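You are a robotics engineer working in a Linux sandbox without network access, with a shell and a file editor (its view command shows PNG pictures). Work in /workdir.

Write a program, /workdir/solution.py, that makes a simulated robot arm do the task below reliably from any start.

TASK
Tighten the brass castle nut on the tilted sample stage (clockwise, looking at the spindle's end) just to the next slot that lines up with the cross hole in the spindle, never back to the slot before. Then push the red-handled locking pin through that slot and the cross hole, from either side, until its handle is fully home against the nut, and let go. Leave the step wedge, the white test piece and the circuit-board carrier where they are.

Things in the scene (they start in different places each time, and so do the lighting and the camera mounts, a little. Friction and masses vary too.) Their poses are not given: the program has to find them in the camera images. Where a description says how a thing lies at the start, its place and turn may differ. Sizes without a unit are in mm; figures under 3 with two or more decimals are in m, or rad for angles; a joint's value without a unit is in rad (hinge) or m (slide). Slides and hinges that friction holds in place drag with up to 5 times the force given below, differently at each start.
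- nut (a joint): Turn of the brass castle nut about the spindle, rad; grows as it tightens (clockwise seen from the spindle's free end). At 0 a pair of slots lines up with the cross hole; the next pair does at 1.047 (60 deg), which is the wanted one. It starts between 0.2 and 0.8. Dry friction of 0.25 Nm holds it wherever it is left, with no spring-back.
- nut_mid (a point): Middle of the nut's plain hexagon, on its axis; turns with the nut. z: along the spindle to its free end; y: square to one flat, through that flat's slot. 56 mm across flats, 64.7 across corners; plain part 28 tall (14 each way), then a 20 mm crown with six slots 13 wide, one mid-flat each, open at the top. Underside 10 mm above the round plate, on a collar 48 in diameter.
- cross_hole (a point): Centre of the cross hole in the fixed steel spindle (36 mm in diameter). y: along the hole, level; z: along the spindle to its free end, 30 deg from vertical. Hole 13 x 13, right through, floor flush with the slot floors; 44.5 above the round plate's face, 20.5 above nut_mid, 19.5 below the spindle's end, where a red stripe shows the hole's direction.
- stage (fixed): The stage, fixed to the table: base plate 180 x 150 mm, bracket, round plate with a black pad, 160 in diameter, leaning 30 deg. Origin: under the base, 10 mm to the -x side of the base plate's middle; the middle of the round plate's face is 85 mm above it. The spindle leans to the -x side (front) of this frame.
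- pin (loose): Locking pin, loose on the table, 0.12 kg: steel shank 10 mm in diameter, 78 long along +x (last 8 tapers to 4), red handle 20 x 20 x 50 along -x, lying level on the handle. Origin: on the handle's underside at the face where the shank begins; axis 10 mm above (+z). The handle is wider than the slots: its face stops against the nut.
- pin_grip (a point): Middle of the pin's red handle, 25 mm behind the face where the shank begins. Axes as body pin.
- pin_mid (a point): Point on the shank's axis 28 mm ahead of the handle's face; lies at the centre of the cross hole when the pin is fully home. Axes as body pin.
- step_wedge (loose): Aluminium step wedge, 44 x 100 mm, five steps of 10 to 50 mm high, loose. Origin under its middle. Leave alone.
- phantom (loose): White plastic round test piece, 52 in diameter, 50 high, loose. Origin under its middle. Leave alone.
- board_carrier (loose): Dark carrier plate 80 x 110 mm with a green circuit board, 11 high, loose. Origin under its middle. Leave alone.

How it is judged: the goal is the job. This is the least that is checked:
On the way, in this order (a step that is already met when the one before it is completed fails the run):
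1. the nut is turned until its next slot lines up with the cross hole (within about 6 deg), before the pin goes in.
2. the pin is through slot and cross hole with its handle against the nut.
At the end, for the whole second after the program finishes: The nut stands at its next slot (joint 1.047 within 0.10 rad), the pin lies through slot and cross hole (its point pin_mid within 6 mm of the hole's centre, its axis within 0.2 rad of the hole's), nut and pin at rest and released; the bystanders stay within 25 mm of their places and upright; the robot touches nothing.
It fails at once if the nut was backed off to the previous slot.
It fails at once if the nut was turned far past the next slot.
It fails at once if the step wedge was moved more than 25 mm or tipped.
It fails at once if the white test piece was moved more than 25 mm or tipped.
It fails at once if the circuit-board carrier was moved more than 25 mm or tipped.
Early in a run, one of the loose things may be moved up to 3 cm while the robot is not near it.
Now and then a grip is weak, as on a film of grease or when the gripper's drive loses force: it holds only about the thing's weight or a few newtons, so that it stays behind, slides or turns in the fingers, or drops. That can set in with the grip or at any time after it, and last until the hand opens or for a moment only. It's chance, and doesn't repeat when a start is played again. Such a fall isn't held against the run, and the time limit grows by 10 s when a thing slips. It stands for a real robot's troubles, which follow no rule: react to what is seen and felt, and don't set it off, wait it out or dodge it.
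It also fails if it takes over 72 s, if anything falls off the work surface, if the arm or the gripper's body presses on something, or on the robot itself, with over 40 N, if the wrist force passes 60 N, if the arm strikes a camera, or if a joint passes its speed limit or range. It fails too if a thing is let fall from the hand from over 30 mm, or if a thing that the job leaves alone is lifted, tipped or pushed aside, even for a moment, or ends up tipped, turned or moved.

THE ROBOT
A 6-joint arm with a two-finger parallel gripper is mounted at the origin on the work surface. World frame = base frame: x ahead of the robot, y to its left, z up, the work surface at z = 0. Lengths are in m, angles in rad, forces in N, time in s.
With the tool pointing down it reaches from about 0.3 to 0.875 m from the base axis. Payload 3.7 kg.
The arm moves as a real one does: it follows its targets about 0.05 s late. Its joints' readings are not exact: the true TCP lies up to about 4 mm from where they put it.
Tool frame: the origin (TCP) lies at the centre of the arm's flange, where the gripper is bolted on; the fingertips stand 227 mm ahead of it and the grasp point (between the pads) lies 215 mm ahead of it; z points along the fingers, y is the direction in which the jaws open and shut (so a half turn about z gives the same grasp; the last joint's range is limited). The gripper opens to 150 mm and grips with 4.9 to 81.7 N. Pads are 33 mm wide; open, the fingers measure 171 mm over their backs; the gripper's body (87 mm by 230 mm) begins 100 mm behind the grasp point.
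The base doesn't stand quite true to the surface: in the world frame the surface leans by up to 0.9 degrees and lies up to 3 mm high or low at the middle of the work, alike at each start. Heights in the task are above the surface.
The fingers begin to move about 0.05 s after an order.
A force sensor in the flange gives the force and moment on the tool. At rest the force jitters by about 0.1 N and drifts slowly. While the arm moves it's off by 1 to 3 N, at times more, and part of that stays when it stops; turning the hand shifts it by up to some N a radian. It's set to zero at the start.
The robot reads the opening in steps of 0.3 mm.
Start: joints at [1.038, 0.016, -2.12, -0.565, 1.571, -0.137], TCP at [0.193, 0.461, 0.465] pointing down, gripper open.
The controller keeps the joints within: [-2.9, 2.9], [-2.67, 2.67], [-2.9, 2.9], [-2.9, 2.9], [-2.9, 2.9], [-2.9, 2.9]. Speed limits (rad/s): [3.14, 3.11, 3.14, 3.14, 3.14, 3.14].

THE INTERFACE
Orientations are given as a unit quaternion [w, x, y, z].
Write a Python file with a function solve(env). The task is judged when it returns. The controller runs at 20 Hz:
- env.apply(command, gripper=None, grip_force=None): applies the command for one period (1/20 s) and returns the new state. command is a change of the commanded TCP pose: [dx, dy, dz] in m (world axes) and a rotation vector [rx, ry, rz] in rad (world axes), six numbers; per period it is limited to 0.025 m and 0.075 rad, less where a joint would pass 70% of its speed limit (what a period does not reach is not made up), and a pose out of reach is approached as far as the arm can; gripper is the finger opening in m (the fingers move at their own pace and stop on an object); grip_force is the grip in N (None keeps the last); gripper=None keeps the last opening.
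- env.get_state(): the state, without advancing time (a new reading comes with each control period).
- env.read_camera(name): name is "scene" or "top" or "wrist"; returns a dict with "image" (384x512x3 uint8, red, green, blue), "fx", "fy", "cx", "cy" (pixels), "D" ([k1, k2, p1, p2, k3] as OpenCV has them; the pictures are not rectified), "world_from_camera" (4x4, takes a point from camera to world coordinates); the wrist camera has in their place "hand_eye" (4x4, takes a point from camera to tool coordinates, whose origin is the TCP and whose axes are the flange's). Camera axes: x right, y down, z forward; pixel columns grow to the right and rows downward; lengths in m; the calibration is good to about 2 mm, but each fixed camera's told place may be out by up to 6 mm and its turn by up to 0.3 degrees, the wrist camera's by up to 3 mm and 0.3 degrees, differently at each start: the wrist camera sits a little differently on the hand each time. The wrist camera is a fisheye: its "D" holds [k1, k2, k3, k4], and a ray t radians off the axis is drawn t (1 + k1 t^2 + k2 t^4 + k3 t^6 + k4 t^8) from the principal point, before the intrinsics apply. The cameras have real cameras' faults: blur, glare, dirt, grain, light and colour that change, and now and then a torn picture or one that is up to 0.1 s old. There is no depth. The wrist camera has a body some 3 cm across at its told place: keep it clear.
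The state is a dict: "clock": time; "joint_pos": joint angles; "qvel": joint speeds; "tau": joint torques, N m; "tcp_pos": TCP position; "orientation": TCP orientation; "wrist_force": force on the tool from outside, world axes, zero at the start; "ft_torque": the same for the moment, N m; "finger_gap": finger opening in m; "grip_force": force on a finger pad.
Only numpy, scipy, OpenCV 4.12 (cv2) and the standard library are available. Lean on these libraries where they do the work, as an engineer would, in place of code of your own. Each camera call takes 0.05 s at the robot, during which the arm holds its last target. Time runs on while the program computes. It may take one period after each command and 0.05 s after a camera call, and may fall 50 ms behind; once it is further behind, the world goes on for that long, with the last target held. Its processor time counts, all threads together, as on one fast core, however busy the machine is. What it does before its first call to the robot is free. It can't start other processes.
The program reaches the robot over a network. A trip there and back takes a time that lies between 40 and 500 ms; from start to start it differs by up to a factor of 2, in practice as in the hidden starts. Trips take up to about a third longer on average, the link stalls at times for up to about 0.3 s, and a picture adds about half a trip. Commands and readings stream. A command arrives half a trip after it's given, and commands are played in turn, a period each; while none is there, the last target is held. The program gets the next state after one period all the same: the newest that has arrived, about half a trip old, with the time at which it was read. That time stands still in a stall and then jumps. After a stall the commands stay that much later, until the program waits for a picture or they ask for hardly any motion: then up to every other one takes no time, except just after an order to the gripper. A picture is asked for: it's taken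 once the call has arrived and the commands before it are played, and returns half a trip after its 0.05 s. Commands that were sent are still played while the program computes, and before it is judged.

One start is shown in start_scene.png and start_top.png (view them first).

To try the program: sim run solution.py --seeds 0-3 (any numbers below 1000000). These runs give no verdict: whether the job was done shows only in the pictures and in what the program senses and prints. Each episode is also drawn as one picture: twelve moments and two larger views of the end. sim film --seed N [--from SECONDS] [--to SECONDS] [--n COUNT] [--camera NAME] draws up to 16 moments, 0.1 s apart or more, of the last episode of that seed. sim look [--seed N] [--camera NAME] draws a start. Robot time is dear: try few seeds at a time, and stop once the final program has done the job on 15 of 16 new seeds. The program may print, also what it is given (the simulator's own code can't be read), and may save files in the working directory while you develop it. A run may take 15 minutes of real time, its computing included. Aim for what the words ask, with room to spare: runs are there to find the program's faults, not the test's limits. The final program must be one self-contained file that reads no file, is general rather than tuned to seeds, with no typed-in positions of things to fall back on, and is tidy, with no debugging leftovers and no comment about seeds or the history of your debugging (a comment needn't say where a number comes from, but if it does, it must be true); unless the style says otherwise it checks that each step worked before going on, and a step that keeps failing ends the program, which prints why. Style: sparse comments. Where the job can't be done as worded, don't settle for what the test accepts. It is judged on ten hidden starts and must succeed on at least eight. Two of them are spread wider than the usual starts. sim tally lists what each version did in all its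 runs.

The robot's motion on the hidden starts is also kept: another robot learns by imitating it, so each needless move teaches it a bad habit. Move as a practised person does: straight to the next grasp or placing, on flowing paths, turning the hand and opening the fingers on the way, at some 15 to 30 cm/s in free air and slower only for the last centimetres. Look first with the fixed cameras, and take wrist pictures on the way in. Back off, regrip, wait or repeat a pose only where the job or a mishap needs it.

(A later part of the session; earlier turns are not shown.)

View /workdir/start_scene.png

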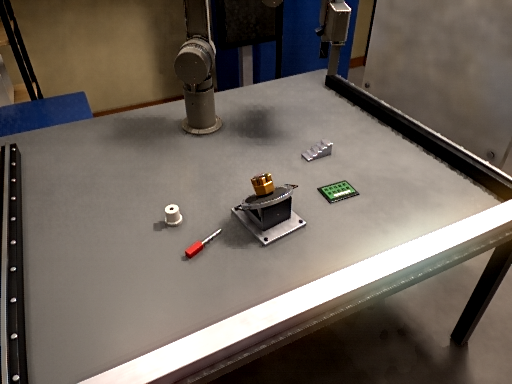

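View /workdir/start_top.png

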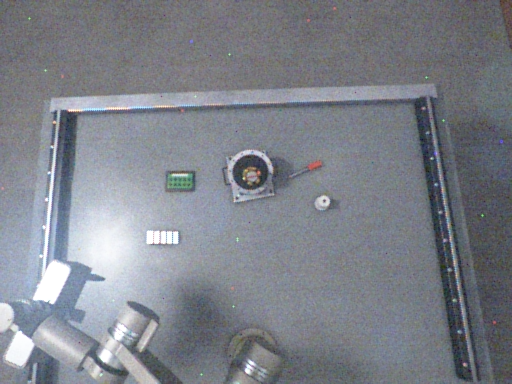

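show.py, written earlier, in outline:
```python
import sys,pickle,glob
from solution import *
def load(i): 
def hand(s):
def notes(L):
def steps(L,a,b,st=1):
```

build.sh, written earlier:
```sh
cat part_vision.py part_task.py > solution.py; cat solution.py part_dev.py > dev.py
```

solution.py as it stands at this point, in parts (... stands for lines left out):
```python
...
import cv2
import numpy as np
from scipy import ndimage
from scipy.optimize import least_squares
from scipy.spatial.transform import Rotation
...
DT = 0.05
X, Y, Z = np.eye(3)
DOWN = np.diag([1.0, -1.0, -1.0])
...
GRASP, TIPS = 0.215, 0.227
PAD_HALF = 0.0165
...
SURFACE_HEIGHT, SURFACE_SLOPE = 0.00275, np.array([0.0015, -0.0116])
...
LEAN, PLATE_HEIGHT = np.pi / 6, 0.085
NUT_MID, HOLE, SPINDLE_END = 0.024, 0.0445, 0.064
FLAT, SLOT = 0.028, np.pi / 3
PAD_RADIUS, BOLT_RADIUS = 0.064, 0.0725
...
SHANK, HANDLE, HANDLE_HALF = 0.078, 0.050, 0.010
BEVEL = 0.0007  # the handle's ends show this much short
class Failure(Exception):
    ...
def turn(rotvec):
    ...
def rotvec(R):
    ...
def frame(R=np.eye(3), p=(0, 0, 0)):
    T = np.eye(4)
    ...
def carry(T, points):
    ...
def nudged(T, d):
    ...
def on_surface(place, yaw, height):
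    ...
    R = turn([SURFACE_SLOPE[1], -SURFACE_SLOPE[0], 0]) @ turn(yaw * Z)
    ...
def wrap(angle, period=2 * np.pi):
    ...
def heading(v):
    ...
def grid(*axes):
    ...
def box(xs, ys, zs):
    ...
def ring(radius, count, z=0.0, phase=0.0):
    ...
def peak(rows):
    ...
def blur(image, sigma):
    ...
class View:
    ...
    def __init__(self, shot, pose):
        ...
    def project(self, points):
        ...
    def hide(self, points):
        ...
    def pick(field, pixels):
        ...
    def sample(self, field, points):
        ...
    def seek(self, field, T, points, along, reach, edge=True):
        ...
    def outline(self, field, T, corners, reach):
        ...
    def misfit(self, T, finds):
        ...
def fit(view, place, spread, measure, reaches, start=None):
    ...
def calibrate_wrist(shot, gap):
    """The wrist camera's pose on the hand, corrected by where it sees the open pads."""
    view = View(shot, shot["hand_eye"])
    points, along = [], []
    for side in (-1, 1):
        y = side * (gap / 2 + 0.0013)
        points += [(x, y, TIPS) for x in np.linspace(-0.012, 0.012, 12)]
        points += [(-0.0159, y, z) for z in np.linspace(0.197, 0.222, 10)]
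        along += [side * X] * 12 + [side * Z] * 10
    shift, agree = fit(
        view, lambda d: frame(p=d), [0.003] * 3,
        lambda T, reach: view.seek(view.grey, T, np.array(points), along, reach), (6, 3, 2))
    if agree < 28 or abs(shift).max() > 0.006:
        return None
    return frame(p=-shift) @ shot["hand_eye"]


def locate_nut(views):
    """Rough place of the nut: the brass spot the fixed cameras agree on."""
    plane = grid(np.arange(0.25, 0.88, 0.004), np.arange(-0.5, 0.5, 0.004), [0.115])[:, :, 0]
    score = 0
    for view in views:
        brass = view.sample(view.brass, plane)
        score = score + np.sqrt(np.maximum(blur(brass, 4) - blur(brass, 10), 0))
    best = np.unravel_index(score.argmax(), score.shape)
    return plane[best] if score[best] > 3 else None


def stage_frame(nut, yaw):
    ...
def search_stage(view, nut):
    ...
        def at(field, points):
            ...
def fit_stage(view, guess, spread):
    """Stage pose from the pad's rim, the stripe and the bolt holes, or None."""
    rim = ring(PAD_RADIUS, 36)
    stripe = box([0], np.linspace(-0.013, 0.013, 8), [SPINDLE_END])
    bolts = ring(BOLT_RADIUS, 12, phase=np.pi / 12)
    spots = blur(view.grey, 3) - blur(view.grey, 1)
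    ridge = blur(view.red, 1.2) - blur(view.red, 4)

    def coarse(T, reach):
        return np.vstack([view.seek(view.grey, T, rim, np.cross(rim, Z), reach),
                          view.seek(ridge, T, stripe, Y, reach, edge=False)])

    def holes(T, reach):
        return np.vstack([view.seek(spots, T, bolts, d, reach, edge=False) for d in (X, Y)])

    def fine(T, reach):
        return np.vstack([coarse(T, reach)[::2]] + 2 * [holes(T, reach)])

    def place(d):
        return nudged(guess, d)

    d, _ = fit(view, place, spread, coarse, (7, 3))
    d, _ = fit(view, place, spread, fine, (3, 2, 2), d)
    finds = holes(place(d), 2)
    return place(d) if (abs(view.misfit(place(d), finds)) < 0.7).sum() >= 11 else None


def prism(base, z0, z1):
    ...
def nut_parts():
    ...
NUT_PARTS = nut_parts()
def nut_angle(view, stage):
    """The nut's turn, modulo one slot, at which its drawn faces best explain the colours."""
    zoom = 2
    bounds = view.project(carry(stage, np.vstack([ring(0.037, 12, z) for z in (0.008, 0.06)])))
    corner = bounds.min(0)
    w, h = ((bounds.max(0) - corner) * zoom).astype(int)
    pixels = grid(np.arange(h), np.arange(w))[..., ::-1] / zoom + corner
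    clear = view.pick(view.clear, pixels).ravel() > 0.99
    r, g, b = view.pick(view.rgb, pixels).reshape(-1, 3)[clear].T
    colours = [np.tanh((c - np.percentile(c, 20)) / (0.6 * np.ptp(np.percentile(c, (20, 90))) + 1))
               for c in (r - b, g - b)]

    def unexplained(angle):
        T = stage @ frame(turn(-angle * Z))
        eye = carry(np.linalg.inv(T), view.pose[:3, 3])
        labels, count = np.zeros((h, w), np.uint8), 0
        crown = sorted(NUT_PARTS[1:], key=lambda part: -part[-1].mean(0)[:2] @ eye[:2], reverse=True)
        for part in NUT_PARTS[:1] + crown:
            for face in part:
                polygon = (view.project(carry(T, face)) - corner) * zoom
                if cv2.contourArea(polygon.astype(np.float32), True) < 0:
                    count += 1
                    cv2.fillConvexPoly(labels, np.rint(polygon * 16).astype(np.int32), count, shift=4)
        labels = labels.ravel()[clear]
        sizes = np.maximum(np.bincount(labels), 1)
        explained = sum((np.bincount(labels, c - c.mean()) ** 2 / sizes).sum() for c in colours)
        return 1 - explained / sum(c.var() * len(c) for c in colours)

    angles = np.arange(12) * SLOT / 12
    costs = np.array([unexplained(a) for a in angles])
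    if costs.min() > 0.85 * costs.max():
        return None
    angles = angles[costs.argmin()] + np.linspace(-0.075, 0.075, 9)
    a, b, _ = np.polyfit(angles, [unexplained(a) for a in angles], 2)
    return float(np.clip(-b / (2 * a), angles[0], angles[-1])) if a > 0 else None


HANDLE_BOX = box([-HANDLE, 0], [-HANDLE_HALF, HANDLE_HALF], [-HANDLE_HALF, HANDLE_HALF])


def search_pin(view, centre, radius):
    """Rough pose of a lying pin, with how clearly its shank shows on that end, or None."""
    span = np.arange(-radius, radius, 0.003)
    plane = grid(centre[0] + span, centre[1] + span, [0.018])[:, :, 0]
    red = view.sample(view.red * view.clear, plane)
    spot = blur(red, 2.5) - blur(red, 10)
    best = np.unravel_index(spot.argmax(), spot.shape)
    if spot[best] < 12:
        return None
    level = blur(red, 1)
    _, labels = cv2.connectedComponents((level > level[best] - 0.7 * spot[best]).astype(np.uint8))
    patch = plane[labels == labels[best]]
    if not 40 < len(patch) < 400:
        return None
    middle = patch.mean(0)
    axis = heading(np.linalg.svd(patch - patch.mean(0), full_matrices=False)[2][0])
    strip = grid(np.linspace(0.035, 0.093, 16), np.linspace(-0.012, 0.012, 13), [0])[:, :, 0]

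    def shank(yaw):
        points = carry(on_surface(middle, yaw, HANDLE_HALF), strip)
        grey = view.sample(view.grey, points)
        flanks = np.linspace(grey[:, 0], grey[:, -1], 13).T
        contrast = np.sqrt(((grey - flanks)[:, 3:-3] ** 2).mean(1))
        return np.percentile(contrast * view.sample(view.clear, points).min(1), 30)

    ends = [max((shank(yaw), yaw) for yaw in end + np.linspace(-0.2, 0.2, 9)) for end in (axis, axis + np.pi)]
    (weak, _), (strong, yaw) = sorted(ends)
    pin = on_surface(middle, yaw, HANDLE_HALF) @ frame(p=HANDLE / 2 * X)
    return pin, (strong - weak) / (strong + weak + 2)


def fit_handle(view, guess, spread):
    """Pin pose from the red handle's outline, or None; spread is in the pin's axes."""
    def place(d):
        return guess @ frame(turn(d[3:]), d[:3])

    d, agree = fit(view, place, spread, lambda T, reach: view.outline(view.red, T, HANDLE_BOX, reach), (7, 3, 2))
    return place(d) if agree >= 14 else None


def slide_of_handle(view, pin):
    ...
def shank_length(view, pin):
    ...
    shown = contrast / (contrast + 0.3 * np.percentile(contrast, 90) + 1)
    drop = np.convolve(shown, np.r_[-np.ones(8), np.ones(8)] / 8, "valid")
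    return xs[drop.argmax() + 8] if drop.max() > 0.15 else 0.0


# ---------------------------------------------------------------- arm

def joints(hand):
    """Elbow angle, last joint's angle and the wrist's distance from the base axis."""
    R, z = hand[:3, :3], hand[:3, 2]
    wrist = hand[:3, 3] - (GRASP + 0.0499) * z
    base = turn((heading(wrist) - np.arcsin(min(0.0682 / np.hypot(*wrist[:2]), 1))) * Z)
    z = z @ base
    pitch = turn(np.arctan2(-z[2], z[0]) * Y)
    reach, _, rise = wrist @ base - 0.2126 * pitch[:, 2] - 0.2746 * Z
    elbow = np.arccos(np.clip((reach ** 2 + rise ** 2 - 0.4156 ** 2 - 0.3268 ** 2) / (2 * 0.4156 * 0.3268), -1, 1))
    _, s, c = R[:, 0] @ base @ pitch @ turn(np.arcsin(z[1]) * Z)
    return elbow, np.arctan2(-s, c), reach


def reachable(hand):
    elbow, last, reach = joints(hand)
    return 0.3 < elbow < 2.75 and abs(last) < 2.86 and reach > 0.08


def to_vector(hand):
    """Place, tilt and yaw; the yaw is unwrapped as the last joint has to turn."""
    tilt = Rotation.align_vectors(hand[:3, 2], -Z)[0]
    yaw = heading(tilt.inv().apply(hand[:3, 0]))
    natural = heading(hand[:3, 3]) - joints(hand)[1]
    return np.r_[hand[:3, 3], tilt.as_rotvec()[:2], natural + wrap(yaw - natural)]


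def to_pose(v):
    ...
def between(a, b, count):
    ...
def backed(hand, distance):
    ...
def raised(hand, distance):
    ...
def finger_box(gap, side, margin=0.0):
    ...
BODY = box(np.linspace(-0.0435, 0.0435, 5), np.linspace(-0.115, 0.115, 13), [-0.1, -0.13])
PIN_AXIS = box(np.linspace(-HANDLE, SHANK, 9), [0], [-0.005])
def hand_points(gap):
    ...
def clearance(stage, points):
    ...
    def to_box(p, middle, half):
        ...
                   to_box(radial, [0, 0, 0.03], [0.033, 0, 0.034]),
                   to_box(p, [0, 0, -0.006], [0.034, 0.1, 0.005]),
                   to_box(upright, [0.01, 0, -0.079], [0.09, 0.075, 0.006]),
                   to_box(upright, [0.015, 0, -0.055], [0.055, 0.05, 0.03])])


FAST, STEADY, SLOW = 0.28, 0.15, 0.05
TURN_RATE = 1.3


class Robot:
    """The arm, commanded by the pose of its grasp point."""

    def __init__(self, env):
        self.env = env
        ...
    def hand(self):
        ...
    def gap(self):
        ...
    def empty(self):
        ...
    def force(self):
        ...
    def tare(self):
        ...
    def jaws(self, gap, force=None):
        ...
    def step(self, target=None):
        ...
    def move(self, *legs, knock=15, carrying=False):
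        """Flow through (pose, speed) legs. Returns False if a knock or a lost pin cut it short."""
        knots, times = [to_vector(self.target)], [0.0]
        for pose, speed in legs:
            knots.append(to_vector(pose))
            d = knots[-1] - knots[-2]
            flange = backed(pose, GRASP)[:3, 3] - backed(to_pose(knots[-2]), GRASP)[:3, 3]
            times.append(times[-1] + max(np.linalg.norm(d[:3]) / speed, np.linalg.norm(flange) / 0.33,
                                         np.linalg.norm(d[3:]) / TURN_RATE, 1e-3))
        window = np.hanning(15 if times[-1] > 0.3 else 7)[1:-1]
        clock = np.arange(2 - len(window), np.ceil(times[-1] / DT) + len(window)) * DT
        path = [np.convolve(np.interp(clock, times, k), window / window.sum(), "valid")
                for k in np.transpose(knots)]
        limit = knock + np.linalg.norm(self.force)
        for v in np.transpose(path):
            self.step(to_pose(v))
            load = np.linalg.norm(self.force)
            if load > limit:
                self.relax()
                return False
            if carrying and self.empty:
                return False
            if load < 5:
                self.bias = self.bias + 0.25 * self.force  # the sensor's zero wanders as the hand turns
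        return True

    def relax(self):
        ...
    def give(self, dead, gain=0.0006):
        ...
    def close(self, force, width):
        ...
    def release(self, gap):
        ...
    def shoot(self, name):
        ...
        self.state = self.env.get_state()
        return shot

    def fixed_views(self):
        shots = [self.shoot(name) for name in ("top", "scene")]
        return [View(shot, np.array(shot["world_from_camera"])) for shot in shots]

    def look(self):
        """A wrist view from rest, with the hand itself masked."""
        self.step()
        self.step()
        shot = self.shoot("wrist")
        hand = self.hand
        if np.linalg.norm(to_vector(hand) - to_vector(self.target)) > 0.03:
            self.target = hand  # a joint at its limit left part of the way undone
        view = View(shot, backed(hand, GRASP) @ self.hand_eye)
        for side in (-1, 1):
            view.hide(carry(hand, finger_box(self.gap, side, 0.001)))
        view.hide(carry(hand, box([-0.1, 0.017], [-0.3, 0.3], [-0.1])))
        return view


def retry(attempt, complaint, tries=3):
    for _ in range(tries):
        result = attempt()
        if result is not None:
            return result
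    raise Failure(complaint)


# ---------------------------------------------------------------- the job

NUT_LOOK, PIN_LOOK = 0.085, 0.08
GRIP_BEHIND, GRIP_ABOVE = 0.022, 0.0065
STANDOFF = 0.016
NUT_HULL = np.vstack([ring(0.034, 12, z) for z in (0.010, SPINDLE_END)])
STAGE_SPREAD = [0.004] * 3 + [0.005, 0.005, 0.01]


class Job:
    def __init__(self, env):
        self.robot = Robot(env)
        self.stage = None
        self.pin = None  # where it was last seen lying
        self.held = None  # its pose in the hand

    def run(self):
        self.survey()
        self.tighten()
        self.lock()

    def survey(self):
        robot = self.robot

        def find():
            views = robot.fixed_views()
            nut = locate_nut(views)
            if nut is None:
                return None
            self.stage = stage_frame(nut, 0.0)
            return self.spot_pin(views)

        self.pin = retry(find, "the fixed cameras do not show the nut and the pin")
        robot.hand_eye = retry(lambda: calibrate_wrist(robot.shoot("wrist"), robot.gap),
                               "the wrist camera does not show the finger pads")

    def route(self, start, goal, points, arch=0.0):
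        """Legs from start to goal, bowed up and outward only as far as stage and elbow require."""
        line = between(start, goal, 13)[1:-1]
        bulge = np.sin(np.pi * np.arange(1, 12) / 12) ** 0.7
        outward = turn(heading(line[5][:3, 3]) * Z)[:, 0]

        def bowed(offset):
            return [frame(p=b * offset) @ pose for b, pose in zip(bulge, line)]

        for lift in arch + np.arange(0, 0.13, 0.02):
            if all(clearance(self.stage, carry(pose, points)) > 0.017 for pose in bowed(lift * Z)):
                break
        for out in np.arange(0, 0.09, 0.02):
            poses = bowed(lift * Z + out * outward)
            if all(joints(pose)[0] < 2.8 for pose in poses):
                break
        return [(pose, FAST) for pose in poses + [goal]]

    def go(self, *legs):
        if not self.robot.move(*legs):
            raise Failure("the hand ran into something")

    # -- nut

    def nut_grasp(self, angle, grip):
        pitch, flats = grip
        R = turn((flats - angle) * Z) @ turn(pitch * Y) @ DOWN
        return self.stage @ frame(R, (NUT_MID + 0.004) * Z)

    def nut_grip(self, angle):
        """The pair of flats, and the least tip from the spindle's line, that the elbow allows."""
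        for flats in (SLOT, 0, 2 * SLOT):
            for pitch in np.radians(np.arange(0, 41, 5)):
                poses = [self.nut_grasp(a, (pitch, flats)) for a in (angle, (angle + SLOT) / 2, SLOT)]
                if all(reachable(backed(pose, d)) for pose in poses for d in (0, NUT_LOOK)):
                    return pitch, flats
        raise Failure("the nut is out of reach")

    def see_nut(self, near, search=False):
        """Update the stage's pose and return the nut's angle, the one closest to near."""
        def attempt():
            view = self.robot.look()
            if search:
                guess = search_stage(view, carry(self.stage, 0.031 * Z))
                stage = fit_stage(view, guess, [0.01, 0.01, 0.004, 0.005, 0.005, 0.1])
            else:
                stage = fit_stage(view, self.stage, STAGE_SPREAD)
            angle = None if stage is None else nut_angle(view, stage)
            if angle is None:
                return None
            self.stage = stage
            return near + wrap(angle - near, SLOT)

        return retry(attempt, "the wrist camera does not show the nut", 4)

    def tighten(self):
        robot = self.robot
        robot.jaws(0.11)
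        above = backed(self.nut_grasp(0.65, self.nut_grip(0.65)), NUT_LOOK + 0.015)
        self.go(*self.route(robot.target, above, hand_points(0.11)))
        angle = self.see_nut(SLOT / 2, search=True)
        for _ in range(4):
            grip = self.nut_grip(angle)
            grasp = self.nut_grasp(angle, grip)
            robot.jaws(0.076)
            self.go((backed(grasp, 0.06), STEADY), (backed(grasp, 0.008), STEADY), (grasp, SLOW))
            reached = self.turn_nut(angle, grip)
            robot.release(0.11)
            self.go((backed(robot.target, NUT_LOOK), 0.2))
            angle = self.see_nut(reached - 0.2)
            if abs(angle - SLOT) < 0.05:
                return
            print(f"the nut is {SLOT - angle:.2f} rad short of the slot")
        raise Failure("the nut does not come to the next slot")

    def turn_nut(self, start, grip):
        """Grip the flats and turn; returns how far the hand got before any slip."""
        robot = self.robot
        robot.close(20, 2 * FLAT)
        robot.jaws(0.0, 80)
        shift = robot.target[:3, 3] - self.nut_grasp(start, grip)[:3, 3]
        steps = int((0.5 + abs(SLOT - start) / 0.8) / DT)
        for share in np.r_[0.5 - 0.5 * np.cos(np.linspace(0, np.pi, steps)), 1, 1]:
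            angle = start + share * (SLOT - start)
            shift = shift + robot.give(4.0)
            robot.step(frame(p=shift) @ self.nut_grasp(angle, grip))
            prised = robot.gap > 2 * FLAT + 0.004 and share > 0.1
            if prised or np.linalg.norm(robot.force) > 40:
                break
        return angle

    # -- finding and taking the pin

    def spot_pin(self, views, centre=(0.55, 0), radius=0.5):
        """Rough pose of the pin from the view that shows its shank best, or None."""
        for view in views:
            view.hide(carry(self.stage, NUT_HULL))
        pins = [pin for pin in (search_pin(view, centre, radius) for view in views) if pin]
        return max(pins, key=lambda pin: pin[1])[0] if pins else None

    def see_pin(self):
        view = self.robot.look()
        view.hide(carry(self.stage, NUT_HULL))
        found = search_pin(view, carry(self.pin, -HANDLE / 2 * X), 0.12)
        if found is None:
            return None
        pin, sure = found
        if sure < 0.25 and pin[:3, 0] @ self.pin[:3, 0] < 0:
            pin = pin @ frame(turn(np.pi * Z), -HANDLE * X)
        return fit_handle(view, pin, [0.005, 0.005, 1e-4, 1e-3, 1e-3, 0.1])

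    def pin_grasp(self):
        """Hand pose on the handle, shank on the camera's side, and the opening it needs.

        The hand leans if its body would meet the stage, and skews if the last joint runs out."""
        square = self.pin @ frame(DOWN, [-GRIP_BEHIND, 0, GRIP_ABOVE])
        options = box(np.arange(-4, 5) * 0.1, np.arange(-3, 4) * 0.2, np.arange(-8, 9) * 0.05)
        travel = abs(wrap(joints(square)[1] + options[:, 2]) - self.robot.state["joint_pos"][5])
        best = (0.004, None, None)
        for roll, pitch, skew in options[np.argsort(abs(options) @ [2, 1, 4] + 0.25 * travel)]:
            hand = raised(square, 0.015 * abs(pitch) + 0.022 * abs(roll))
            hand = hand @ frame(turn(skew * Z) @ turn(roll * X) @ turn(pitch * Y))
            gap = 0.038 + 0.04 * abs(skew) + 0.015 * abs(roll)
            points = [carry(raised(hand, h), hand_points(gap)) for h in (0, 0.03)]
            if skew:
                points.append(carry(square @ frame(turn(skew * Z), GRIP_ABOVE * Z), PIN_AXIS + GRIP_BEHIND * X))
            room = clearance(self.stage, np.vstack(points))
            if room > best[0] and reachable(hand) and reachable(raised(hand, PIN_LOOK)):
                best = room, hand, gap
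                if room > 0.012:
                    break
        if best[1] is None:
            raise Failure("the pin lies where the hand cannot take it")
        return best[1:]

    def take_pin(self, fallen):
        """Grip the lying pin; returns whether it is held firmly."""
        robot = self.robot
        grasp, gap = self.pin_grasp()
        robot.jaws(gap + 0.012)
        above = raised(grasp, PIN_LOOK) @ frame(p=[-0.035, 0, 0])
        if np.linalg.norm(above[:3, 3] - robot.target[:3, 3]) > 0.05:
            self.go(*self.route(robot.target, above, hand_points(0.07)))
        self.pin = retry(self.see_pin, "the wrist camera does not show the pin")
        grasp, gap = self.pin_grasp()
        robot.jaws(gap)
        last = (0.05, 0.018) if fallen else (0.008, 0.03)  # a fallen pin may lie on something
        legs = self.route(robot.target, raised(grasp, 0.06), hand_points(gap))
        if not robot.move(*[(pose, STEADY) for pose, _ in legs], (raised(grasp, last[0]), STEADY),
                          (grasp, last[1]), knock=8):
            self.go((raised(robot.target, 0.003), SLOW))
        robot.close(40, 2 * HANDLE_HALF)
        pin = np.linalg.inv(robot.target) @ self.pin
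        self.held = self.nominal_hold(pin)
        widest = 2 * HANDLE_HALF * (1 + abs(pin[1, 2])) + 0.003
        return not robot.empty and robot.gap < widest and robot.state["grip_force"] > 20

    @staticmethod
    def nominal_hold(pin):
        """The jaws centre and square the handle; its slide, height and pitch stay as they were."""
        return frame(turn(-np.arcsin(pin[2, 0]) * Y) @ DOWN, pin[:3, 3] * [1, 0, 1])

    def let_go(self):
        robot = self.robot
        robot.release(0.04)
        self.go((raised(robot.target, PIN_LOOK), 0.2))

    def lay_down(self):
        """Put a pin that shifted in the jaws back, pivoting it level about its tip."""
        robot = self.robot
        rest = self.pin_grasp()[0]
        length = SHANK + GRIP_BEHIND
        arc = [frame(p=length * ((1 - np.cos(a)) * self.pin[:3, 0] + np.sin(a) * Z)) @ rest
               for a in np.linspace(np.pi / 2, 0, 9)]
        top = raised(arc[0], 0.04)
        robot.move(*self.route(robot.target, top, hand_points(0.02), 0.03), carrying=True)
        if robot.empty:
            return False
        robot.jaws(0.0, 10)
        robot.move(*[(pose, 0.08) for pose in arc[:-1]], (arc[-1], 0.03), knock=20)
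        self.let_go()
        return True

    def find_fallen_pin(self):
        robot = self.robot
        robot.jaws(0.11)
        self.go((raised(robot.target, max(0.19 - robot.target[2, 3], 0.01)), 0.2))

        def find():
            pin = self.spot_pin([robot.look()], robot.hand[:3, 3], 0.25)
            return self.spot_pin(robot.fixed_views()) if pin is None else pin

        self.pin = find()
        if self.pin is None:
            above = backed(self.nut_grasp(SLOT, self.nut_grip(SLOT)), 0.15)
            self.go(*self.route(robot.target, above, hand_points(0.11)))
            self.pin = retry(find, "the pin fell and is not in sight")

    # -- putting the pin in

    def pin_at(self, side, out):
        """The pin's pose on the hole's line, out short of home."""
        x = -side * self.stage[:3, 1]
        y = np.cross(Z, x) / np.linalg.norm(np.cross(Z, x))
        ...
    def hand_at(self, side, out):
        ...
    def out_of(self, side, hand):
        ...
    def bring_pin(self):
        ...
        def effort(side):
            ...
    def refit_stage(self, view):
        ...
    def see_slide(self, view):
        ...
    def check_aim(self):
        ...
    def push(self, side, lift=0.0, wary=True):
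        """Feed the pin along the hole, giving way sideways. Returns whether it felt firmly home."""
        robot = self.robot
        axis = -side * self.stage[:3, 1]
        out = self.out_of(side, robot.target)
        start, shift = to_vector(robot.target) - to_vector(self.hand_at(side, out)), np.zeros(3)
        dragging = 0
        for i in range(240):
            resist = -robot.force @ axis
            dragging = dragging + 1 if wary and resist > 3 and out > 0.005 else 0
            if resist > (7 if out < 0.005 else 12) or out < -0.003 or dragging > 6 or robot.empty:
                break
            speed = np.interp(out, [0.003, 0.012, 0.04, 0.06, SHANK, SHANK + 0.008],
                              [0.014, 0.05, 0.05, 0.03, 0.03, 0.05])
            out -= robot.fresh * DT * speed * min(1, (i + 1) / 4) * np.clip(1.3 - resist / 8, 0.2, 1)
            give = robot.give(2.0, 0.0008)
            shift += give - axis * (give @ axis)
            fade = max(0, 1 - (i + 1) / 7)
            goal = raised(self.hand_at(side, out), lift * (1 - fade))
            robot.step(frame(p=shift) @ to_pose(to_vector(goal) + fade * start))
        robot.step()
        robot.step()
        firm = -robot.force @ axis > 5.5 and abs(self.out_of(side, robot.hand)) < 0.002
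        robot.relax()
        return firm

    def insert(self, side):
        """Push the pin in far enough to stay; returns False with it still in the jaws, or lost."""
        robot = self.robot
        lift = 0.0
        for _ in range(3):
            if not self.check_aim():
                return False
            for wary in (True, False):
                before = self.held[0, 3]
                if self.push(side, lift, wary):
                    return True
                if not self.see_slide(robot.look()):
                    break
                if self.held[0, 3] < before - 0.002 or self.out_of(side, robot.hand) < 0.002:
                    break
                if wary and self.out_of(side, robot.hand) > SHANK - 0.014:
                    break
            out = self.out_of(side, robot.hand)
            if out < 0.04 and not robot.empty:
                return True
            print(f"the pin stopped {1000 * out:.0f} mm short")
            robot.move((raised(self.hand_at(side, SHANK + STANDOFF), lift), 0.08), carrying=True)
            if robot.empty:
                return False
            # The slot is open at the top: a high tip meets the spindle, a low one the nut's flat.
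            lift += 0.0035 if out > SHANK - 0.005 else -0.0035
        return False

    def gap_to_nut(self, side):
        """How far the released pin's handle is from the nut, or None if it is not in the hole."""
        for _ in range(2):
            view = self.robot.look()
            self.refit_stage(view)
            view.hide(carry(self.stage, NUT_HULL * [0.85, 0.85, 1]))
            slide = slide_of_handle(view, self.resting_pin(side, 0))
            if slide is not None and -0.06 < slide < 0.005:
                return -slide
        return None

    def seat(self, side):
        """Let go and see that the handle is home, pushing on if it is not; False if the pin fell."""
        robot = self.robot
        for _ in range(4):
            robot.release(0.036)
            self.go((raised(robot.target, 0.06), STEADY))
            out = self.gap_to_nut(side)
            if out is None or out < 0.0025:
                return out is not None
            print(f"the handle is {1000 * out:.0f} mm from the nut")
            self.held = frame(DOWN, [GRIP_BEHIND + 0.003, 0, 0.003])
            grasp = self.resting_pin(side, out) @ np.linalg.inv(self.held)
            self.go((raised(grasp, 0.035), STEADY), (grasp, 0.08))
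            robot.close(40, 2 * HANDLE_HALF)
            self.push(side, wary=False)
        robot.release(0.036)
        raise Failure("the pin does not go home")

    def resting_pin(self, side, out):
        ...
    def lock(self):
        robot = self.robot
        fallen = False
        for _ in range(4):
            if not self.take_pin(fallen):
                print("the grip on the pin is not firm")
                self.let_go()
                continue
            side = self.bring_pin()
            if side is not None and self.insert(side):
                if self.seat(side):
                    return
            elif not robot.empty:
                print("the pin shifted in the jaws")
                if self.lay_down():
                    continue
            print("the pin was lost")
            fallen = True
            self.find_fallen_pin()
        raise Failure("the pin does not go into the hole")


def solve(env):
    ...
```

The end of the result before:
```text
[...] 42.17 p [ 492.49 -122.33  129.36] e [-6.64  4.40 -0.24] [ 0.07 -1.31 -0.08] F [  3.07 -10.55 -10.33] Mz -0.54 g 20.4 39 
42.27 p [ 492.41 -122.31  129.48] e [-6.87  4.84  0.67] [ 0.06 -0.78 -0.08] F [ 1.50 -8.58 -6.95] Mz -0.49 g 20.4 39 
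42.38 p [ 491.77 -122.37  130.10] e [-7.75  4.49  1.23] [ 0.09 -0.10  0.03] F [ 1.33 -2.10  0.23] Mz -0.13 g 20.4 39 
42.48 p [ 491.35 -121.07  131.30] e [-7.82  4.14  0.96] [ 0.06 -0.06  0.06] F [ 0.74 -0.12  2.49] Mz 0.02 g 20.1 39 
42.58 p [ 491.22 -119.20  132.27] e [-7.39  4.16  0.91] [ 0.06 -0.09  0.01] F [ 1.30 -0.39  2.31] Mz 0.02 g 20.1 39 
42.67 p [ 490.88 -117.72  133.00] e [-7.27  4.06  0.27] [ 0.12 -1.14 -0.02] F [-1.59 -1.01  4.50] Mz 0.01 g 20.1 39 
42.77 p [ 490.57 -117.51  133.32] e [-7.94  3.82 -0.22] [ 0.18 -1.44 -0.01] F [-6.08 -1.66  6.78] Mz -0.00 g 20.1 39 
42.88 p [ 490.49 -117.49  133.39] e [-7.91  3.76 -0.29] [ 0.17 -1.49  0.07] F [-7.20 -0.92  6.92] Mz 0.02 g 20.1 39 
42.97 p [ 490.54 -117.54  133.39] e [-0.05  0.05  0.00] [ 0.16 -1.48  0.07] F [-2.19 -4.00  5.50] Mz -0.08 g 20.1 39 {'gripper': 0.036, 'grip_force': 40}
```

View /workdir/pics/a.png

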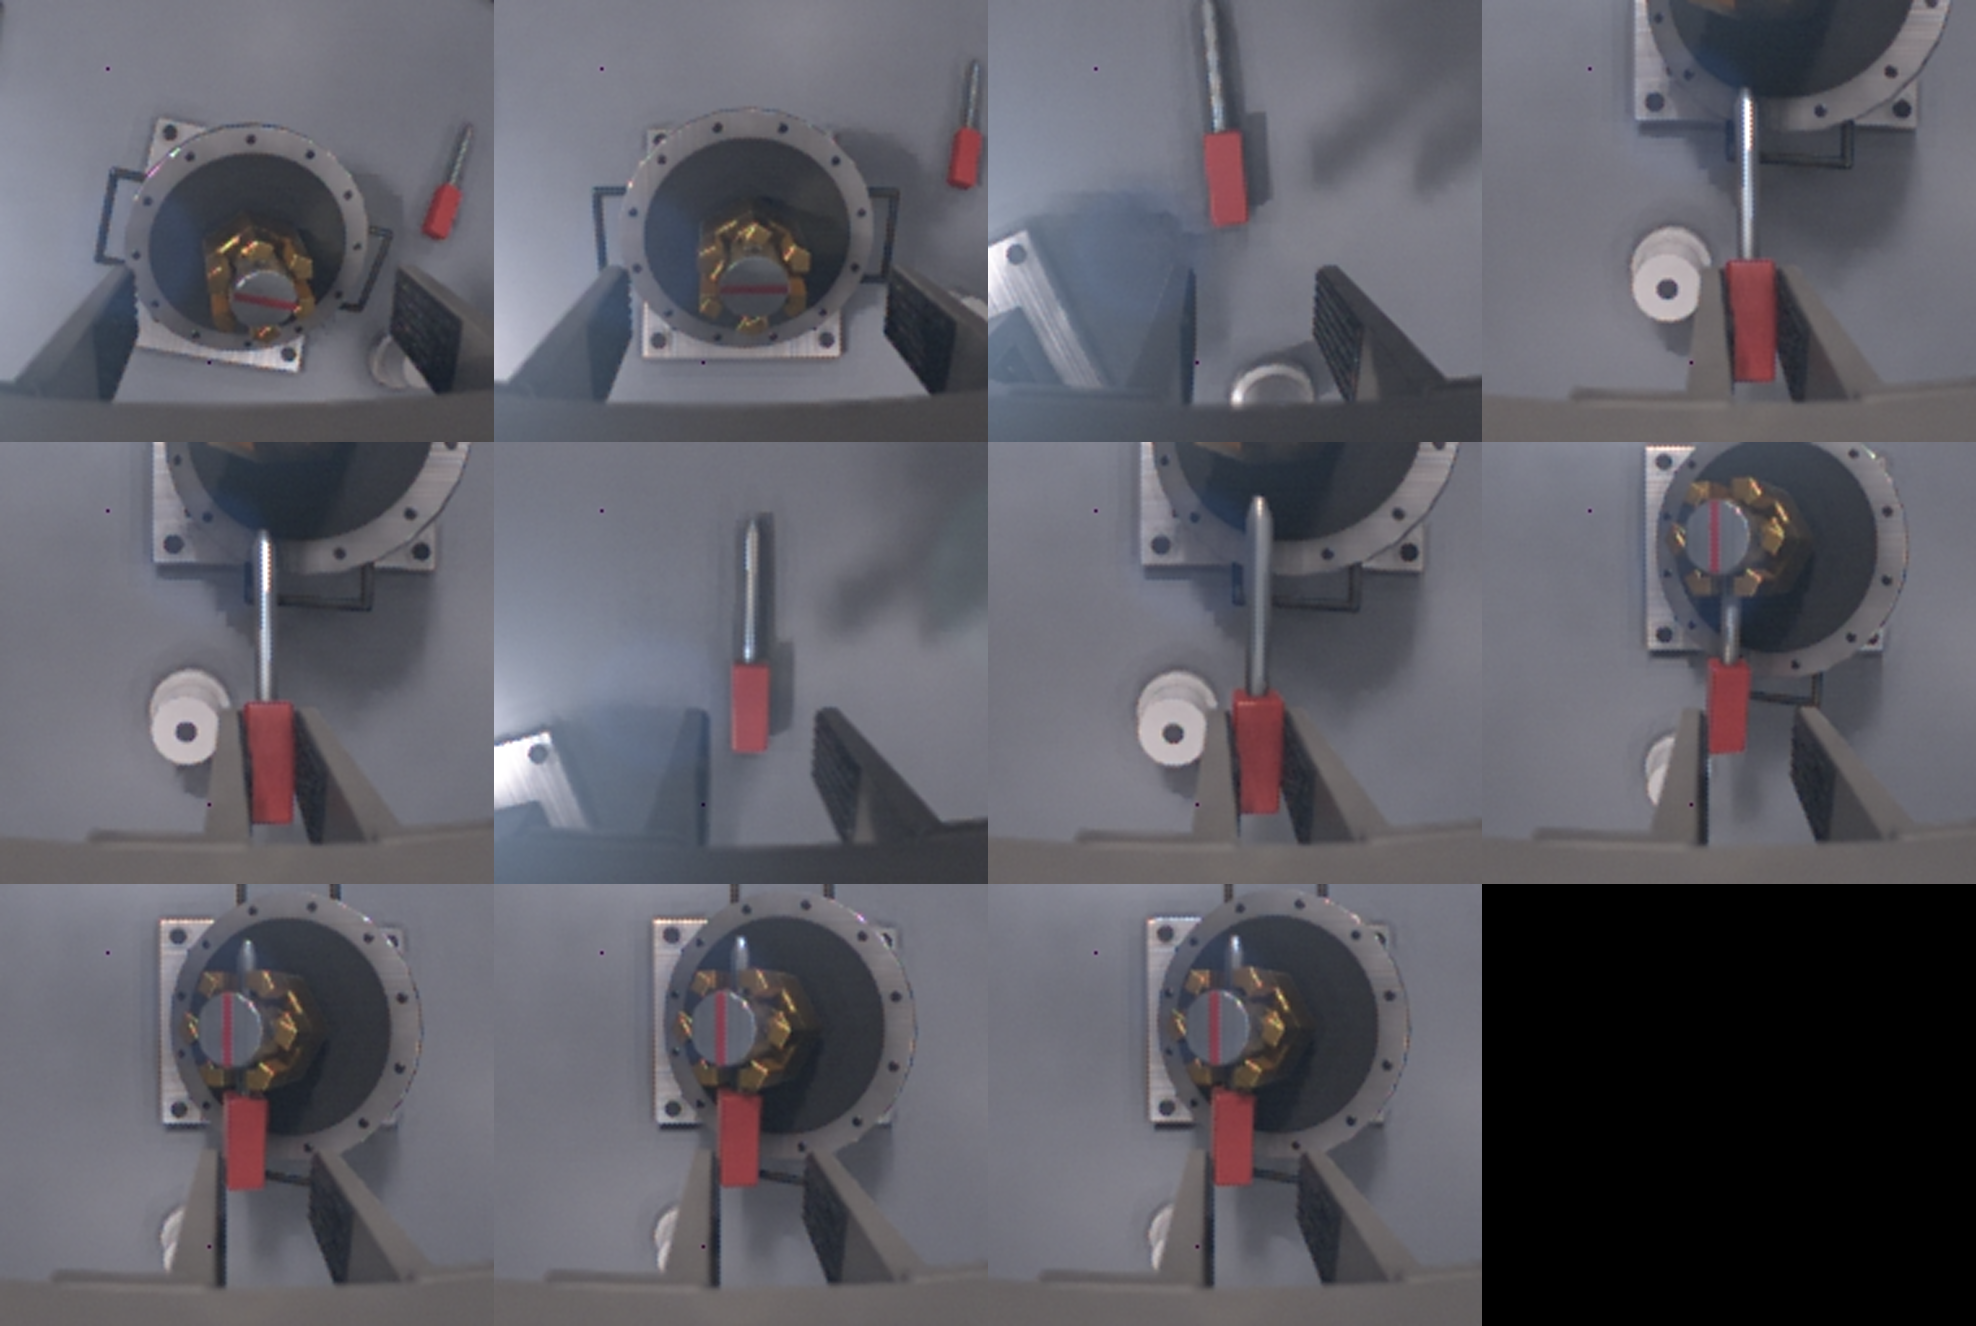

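```bash
cd /workdir; cat > t10.py <<'E'
from show import *
for i in range(-int(sys.argv[1]),0):
    L=load(i);st=L['steps']
    V=np.array([s['qvel'] for s,_,_ in st]);k=abs(V).max(1).argmax()
    print(i,'%.2f'%st[k][0]['clock'],V[k],st[k][0]['joint_pos'],[('%.1f'%m[1],round(np.linalg.norm(hand(st[m[3]-1][0])[:3,3]-st[m[3]-1][1][:3,3]).item()*1e3,1)) for m in L['notes'] if m[0]=='look'])
E
python3 t10.py 10; python3 show.py -3 15.9 18.5 2
```

```text
-10 8.85 [ 0.15 -0.50  0.32  1.23  0.07 -0.89] [ 0.08  0.40 -2.46 -1.70  1.42  0.08] [('3.1', 0.9), ('7.9', 1.4), ('10.0', 0.3), ('14.8', 1.1), ('19.3', 0.5)]
-9 2.33 [-0.66  0.69 -0.20 -1.25  0.15 -0.22] [ 0.32  0.12 -2.68 -1.60  1.44 -0.30] [('2.8', 1.6), ('7.9', 0.9), ('10.4', 0.5), ('15.1', 0.7), ('19.7', 0.5)]
-8 13.30 [ 0.03  0.31  0.37  0.06  0.00 -1.26] [-0.47  0.20 -1.96 -0.61  1.56 -1.25] [('3.4', 0.8), ('8.2', 0.8), ('9.8', 0.4), ('14.1', 0.8), ('18.6', 0.5)]
-7 14.33 [ 0.27  0.11  0.06 -0.04  0.00 -1.03] [-0.26  0.31 -2.13 -0.88  1.56 -1.16] [('2.8', 1.0), ('7.7', 0.8), ('9.8', 0.4), ('14.8', 1.9), ('19.3', 0.5)]
-6 17.93 [ 0.14 -0.19  1.11  2.27 -0.28  0.19] [-0.58  0.62 -2.11 -1.03  1.53  2.87] [('3.0', 3.4), ('7.3', 0.8), ('12.0', 1.7), ('15.9', 0.5), ('22.6', 8.7), ('26.9', 8.6), ('27.1', 9.1), ('27.4', 9.1)]
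-5 13.42 [-0.03 -0.10 -0.27 -0.17  0.00 -1.33] [-0.49  0.34 -2.08 -0.85  1.56 -1.73] [('3.1', 0.8), ('7.5', 0.6), ('9.3', 0.2), ('13.8', 4.5), ('15.3', 0.1), ('19.7', 0.4), ('24.1', 0.4)]
-4 9.10 [-0.22 -0.18  0.02  0.51  0.00 -1.48] [-0.40  0.48 -2.40 -1.71  1.62 -0.67] [('3.5', 0.7), ('8.0', 0.8), ('10.9', 0.6), ('16.4', 0.6), ('17.5', 0.4), ('18.1', 0.5), ('19.3', 0.4), ('20.0', 0.4), ('24.5', 0.6)]
-3 11.44 [-0.16  0.31 -0.89 -2.20  0.39 -0.13] [-0.48  0.78 -1.98 -1.31  1.60 -0.35] [('3.1', 0.8), ('7.5', 0.6), ('9.3', 0.2), ('16.0', 8.3), ('16.1', 8.1), ('23.3', 0.6), ('27.8', 7.9), ('31.9', 7.6), ('36.5', 7.6), ('40.4', 7.5), ('44.1', 7.6)]
-2 8.54 [-0.38 -0.60  0.81  1.87  0.20 -1.21] [-0.27  0.33 -2.59 -1.77  1.56 -0.17] [('3.0', 0.9), ('7.7', 0.9), ('9.7', 1.0), ('16.3', 1.1), ('17.8', 0.8), ('24.4', 1.3), ('24.5', 1.2), ('31.5', 0.2), ('38.3', 1.4), ('41.6', 0.0), ('43.0', 0.4)]
-1 8.58 [-0.61 -0.13  0.09  0.52  0.22 -1.22] [-0.18  0.45 -2.47 -1.71  1.55 -0.34] [('2.9', 3.0), ('7.3', 0.9), ('10.0', 0.7), ('14.6', 3.9), ('16.1', 0.1), ('22.0', 1.3), ('23.1', 0.1), ('23.8', 1.7), ('28.3', 0.5)]
15.90 p [ 508.22 -208.23  139.75] e [-6.02  5.36 -3.13] [ 0.07 -1.23  0.94] F [0.50 0.27 3.04] Mz -0.01 g 19.8 40 
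16.00 p [ 507.78 -208.18  137.97] e [-5.99  4.96 -1.61] [ 0.01 -1.26  0.16] F [ 1.65 -0.05  1.49] Mz 0.02 g 19.8 40 
16.10 p [ 508.07 -208.44  138.00] e [-6.31  5.18 -1.62] [-0.06 -1.30  0.02] F [ 1.57 -0.26  1.96] Mz 0.02 g 19.8 40 
16.33 p [ 507.81 -208.50  137.44] e [-6.30  4.92 -1.07] [-0.04 -1.26  0.02] F [ 1.47 -0.43  1.84] Mz 0.03 g 19.8 40 
16.58 p [ 507.56 -208.42  136.95] e [-6.05  4.39 -0.35] [-0.00 -1.23 -0.14] F [ 1.33 -0.38  2.08] Mz 0.02 g 19.8 40 
16.68 p [ 507.58 -208.43  136.95] e [-5.28  2.54  1.12] [-0.02 -1.23 -0.99] F [ 1.62 -0.80  2.21] Mz 0.02 g 19.8 40 
16.78 p [ 508.66 -208.95  137.72] e [-3.93 -1.50  4.06] [ 0.03 -1.16 -2.57] F [ 1.23 -1.64  2.43] Mz 0.02 g 19.8 40 
16.88 p [ 513.49 -210.18  141.27] e [-2.74 -5.86  6.53] [ 0.02 -1.12 -4.62] F [ 1.06 -0.17  3.22] Mz -0.00 g 19.8 40 
16.98 p [ 522.54 -212.31  147.57] e [-2.57 -9.41  7.48] [-0.02 -1.14 -6.35] F [ 0.25 -1.03  4.22] Mz 0.01 g 19.8 40 
17.08 p [ 535.21 -215.16  155.36] e [ -3.62 -10.92   6.66] [-0.09 -1.17 -7.25] F [ 0.49 -0.05  2.58] Mz 0.00 g 19.8 40 
17.18 p [ 549.46 -218.33  162.94] e [ -5.13 -10.97   4.83] [-0.24 -1.18 -7.89] F [0.29 1.41 1.92] Mz 0.05 g 19.8 40 
17.28 p [ 554.47 -219.29  164.80] e [ -6.11 -20.74   7.56] [ -0.20  -1.18 -12.50] F [-0.43 -2.44  3.37] Mz -0.00 g 19.8 40 
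17.38 p [ 567.14 -221.51  168.96] e [ -8.80 -22.06   7.08] [ -0.00  -1.16 -12.47] F [-0.91 -0.77  3.05] Mz -0.01 g 19.8 40 
17.48 p [ 583.09 -225.06  174.61] e [-11.51 -19.52   3.97] [ -0.20  -1.14 -12.46] F [-1.25 -0.61  1.58] Mz -0.01 g 19.8 40 
17.58 p [ 597.32 -227.82  177.67] e [-14.08 -18.53   2.53] [ -0.17  -1.15 -12.46] F [-2.01  0.50  1.64] Mz -0.02 g 19.8 40 
17.68 p [ 611.54 -230.62  179.75] e [-16.62 -17.17   1.06] [ -0.15  -1.18 -12.46] F [-1.54  1.23  2.48] Mz -0.02 g 19.8 40 
17.78 p [ 625.97 -233.35  180.97] e [-18.85 -15.40  -0.58] [ -0.16  -1.19 -12.46] F [-2.72  0.93  1.79] Mz -0.04 g 19.8 40 
17.88 p [ 639.26 -235.74  181.19] e [-21.56 -14.42  -2.31] [ -0.15  -1.19 -13.08] F [-0.88  0.88  3.23] Mz -0.01 g 19.8 40 
17.98 p [ 655.03 -238.55  180.34] e [-22.34 -11.07  -4.27] [ -0.14  -1.19 -12.40] F [-1.97  0.57  1.83] Mz -0.05 g 19.8 40 
18.08 p [ 669.67 -241.12  178.41] e [-22.55  -8.06  -6.16] [ -0.13  -1.19 -11.78] F [-4.17  2.08  2.05] Mz -0.08 g 19.8 40 
18.18 p [ 684.15 -243.62  175.22] e [-19.78  -4.40  -6.91] [-0.12 -1.18 -9.93] F [-2.98  1.52  1.75] Mz -0.06 g 19.8 40 
18.28 p [ 697.12 -245.84  170.97] e [-13.98  -1.23  -5.67] [-0.08 -1.19 -6.91] F [-2.26  1.76  1.45] Mz -0.07 g 19.8 40 
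18.38 p [ 706.14 -247.34  167.07] e [-7.96  0.37 -3.34] [-0.04 -1.23 -3.97] F [-3.29  3.20  1.78] Mz -0.07 g 19.8 40 
18.48 p [ 712.28 -248.35  163.79] e [-2.40  1.04 -0.54] [-0.00 -1.27 -1.24] F [-2.41  2.37  2.72] Mz -0.07 g 19.8 40
```

```bash
cd /workdir; python3 - <<'E'
s=open('part_task.py').read()
def rep(a,b):
    global s
    assert s.count(a)==1,a
    s=s.replace(a,b)
a=s.index("def joints(");b=s.index("def to_vector")
s=s[:a]+'''SHOULDER, OFFSET, UPPER_ARM, FOREARM, WRIST, FLANGE = 0.2746, 0.0682, 0.4156, 0.3268, 0.2126, 0.0499


def joints(hand):
    """The six joint angles for a pose of the grasp point, elbow up."""
    R = hand[:3, :3]
    wrist = hand[:3, 3] - (GRASP + FLANGE) * R[:, 2]
    swing = heading(wrist) - np.arcsin(min(OFFSET / np.hypot(*wrist[:2]), 1))
    base = turn(swing * Z)
    z = R[:, 2] @ base
    pitch, side = np.arctan2(-z[2], z[0]), np.arcsin(z[1])
    link = turn(pitch * Y)
    reach, _, rise = wrist @ base - WRIST * link[:, 2] - SHOULDER * Z
    cosine = (reach ** 2 + rise ** 2 - UPPER_ARM ** 2 - FOREARM ** 2) / (2 * UPPER_ARM * FOREARM)
    elbow = np.arccos(np.clip(cosine, -1, 1))
    shoulder = np.arctan2(reach, rise) - np.arctan2(FOREARM * np.sin(elbow), UPPER_ARM + FOREARM * np.cos(elbow))
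    _, s, c = R[:, 0] @ base @ link @ turn(side * Z)
    return np.array([swing, shoulder, -elbow, pitch - shoulder - elbow, np.pi / 2 + side, np.arctan2(-s, c)])


def reachable(hand):
    q = joints(hand)
    return q[1] > -0.6 and -2.75 < q[2] < -0.3 and abs(q[3]) < 2.75 and abs(q[5]) < 2.86


'''+s[b:]
rep("joints(hand)[1]","joints(hand)[5]")
rep("joints(square)[1]","joints(square)[5]")
rep("joints(pose)[0] < 2.8","joints(pose)[2] > -2.8")
rep("TURN_RATE = 1.3\n","TURN_RATE, JOINT_RATE = 1.3, 1.5\n")
a=s.index("        knots, times = [to_vector");b=s.index("        window = np.hanning")
s=s[:a]+'''        knots, times, last = [to_vector(self.target)], [0.0], self.target
        for pose, speed in legs:
            knots.append(to_vector(pose))
            d = knots[-1] - knots[-2]
            times.append(times[-1] + max(np.linalg.norm(d[:3]) / speed, np.linalg.norm(d[3:]) / TURN_RATE,
                                         np.linalg.norm((backed(pose, GRASP) - backed(last, GRASP))[:3, 3]) / 0.33,
                                         abs(wrap(joints(pose) - joints(last))).max() / JOINT_RATE, 1e-3))
            last = pose
'''+s[b:]
a=s.index("    def look(self)");b=s.index("        view = View(shot, backed")
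s=s[:a]+'''    def astray(self, tolerance):
        d = to_vector(self.hand) - to_vector(self.target)
        return np.linalg.norm(d[:3]) > tolerance or np.linalg.norm(d[3:]) > 3 * tolerance

    def wait(self, periods):
        for _ in range(periods):
            self.step()

    def look(self):
        """A wrist view from rest, with the hand itself masked."""
        self.wait(2)
        shot = self.shoot("wrist")
        if self.astray(0.004):
            self.wait(4)
            shot = self.shoot("wrist")
            if self.astray(0.002):
                self.target = self.hand  # the controller drops what a joint's limit leaves undone
        hand = self.hand
'''+s[b:]
rep("""        robot.step()
        robot.step()
        firm""","""        robot.wait(2)
        firm""")
a=s.index("    def insert(");b=s.index("    def gap_to_nut")
s=s[:a]+'''    def insert(self, side):
        """Push the pin in far enough to stay; False if it has to be gripped anew first."""
        robot = self.robot
        lift = 0.0
        for _ in range(3):
            if not self.check_aim():
                return False
            if self.push(side, lift):
                return True
            before = self.held[0, 3]
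            holding = self.see_slide(robot.look()) and self.held[0, 3] > before - 0.002
            if holding and 0.002 < self.out_of(side, robot.hand) < SHANK - 0.014:
                if self.push(side, lift, wary=False):
                    return True
                self.see_slide(robot.look())
            out = self.out_of(side, robot.hand)
            if out < 0.04 or robot.empty:
                return True
            print(f"the pin stopped {1000 * out:.0f} mm short")
            robot.move((raised(self.hand_at(side, SHANK + STANDOFF), lift), 0.08), carrying=True)
            if robot.empty:
                return True
            # The slot is open at the top: a high tip meets the spindle, a low one the nut's flat.
            lift += 0.0035 if out > SHANK - 0.005 else -0.0035
        return False

'''+s[b:]
rep('''Returns whether it felt firmly home."""''','''Returns whether it felt firmly home.

        A wary push also stops at a light, lasting drag, as of a pin sliding in the jaws."""''')
a=s.index("    def survey(");b=s.index("    def route(")
s=s[:a]+'''    def survey(self):
        robot = self.robot

        def find_nut():
            views = robot.fixed_views()
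            nut = locate_nut(views)
            return None if nut is None else (nut, views)

        nut, views = retry(find_nut, "the fixed cameras do not show the nut")
        self.stage = stage_frame(nut, 0.0)
        self.pin = self.spot_pin(views)
        for _ in range(3):
            shot = robot.shoot("wrist")
            corrected = calibrate_wrist(shot, robot.gap)
            robot.hand_eye = shot["hand_eye"] if corrected is None else corrected
            if corrected is not None:
                break

'''+s[b:]
rep("centre=(0.55, 0), radius=0.5)","centre=(0.53, 0), reach=(0.34, 0.5))")
rep("search_pin(view, centre, radius)","search_pin(view, centre, reach)")
rep("-HANDLE / 2 * X), 0.12)","-HANDLE / 2 * X), (0.12, 0.12))")
rep("robot.hand[:3, 3], 0.25)","robot.hand[:3, 3], (0.25, 0.25))")
a=s.index("    def take_pin(");b=s.index("        grasp, gap = self.pin_grasp()\n        robot.jaws(gap)\n")
s=s[:a]+'''    def approach_pin(self):
        """Go above the pin and place it by the wrist camera; returns whether it is there."""
        robot = self.robot
        grasp, gap = self.pin_grasp()
        robot.jaws(gap + 0.012)
        above = raised(grasp, PIN_LOOK) @ frame(p=-0.035 * X)
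        d = to_vector(above) - to_vector(robot.target)
        if np.linalg.norm(d[:3]) > 0.05 or np.linalg.norm(d[3:]) > 0.5:
            self.go(*self.route(robot.target, above, hand_points(0.07)))
        for _ in range(3):
            pin = self.see_pin()
            if pin is not None:
                self.pin = pin
                return True
        return False

    def take_pin(self, fallen):
        """Grip the lying pin; returns whether it is held firmly."""
        robot = self.robot
'''+s[b:]
a=s.index("    def find_fallen_pin(");b=s.index("    # -- putting the pin in")
s=s[:a]+'''    def find_pin(self):
        """Look for the pin from where the hand is, then with the arm out of the way."""
        robot = self.robot
        robot.jaws(0.11)
        self.go((raised(robot.target, max(0.19 - robot.target[2, 3], 0.01)), 0.2))

        def find():
            pin = self.spot_pin([robot.look()], robot.hand[:3, 3], (0.25, 0.25))
            return self.spot_pin(robot.fixed_views()) if pin is None else pin

        self.pin = find()
        if self.pin is None:
            above = backed(self.nut_grasp(SLOT, self.nut_grip(SLOT)), 0.15)
            self.go(*self.route(robot.target, above, hand_points(0.11)))
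            self.pin = retry(find, "the pin is not in sight")

'''+s[b:]
rep("""        for _ in range(4):
            if not self.take_pin(fallen):""","""        for _ in range(5):
            if self.pin is None:
                self.find_pin()
            if not self.approach_pin():
                print("the pin is not where it was seen")
                self.pin = None
                continue
            if not self.take_pin(fallen):""")
rep("""            fallen = True
            self.find_fallen_pin()
""","""            self.pin, fallen = None, True
""")
open('part_task.py','w').write(s)
s=open('part_vision.py').read()
rep("def search_pin(view, centre, radius):","def search_pin(view, centre, reach):")
rep("""    span = np.arange(-radius, radius, 0.003)
    plane = grid(centre[0] + span, centre[1] + span, [0.018])[:, :, 0]""","""    plane = grid(*[np.arange(c - r, c + r, 0.003) for c, r in zip(centre, reach)], [0.018])[:, :, 0]""")
open('part_vision.py','w').write(s)
E
sh build.sh
cat > t11.py <<'E'
import solution as S,re
src=open('solution.py').read()
src=src.replace("    if costs.min() >","    M['nut'].append(costs.min()/costs.max())\n    if costs.min() >")
src=src.replace("    return place(d) if (abs(view.misfit","    M['bolts'].append((abs(view.misfit(place(d), finds)) < 0.7).sum())\n    return place(d) if (abs(view.misfit")
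src=src.replace("    return place(d) if agree >= 14","    M['handle'].append(agree)\n    return place(d) if agree >= 14")
src=src.replace("    if agree < 28","    M['pads'].append(agree)\n    if agree < 28")
src=src.replace("    return plane[best] if score","    M['brass'].append(score[best])\n    return plane[best] if score")
src=src.replace("    if spot[best] < 12","    M['red'].append(spot[best])\n    if spot[best] < 12")
src=src.replace("    if not 40 < len(patch)","    M['patch'].append(len(patch))\n    if not 40 < len(patch)")
import collections,glob,pickle,sys
M=collections.defaultdict(list)
exec(src)
class E:
    def __init__(s,st): s.st=st
    def get_state(s): return s.st
qe=0
for f in sorted(glob.glob('data/r_*'))[int(sys.argv[1]):]:
    L=pickle.load(open(f,'rb'));P=L['pics'];j=Job(E(P[0][2]))
    V=[View(P[k][1],P[k][1]['world_from_camera']) for k in(0,1)];nut=locate_nut(V);j.stage=stage_frame(nut,0);pin=j.spot_pin(V);calibrate_wrist(P[2][1],.15)
    for s,_,_ in L['steps'][::40]: qe=max(qe,abs(joints(Robot(E(s)).hand)-s['joint_pos']).max())
    def W(k):
        c,s=P[k][1:];v=View(c,[m[4] for m in L['notes'] if m[0]=='look' and m[2]==k][0]);H=Robot(E(s)).hand
        for side in (-1,1): v.hide(carry(H,finger_box(s['finger_gap'],side,.001)))
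        v.hide(carry(H,box([-.1,.017],[-.3,.3],[-.1])));return v
    ks=[m[2] for m in L['notes'] if m[0]=='nut_angle']
    T=[m[4] for m in L['notes'] if m[0]=='fit_stage'][0]
    M['nut_xy_err'].append(np.linalg.norm((carry(T,.031*Z)-nut)[:2])*1e3)
    for k in ks[:2]:
        v=W(k);T=fit_stage(v,search_stage(v,nut),[.01,.01,.004,.005,.005,.1]);nut_angle(v,T)
    m=[m for m in L['notes'] if m[0]=='fit_handle'][0];v=W(m[2]);p=search_pin(v,pin[:3,3],(.12,.12));M['sure'].append(p[1]);T=fit_handle(v,p[0],[.005,.005,1e-4,1e-3,1e-3,.1])
    M['pin_yaw_err'].append(abs(wrap(heading(T[:,0])-heading(pin[:,0]))))
print('ik',qe)
for k,v in M.items(): print(k,np.percentile(v,[0,10,50,90,100]).round(2))
E
python3 t11.py 1;  . ./mk.sh;  mk a "('short',)" 13
```

```text
ik 0.00047209147048277167
brass [ 7.71  8.01  8.59  9.94 10.18]
red [ 37.4   49.87  76.24  95.94 105.57]
patch [ 90.   98.1 107.5 142.3 177. ]
pads [44. 44. 44. 44. 44.]
nut_xy_err [ 6.06  7.94 10.59 15.89 19.36]
bolts [14.  18.7 22.  24.  24. ]
nut [0.4  0.42 0.46 0.61 0.7 ]
sure [0.39 0.68 0.83 0.91 0.97]
handle [17.  29.4 46.  56.7 59. ]
pin_yaw_err [0.01 0.02 0.1  0.16 0.17]
seed 13: ran (24.93 s, 0.12 s of it while the program computed)
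  peaks (forces smoothed over 0.04 s; joint_speed as a share of its limit): {'wrist_N': 12.14, 'joint_speed': 0.36}
  printed:
    the handle is 29 mm from the nut
    /workdir/data/r_1799214590_23351.pkl
seed 13 drawn, picture: /workdir/pics/film_32_13.png
```

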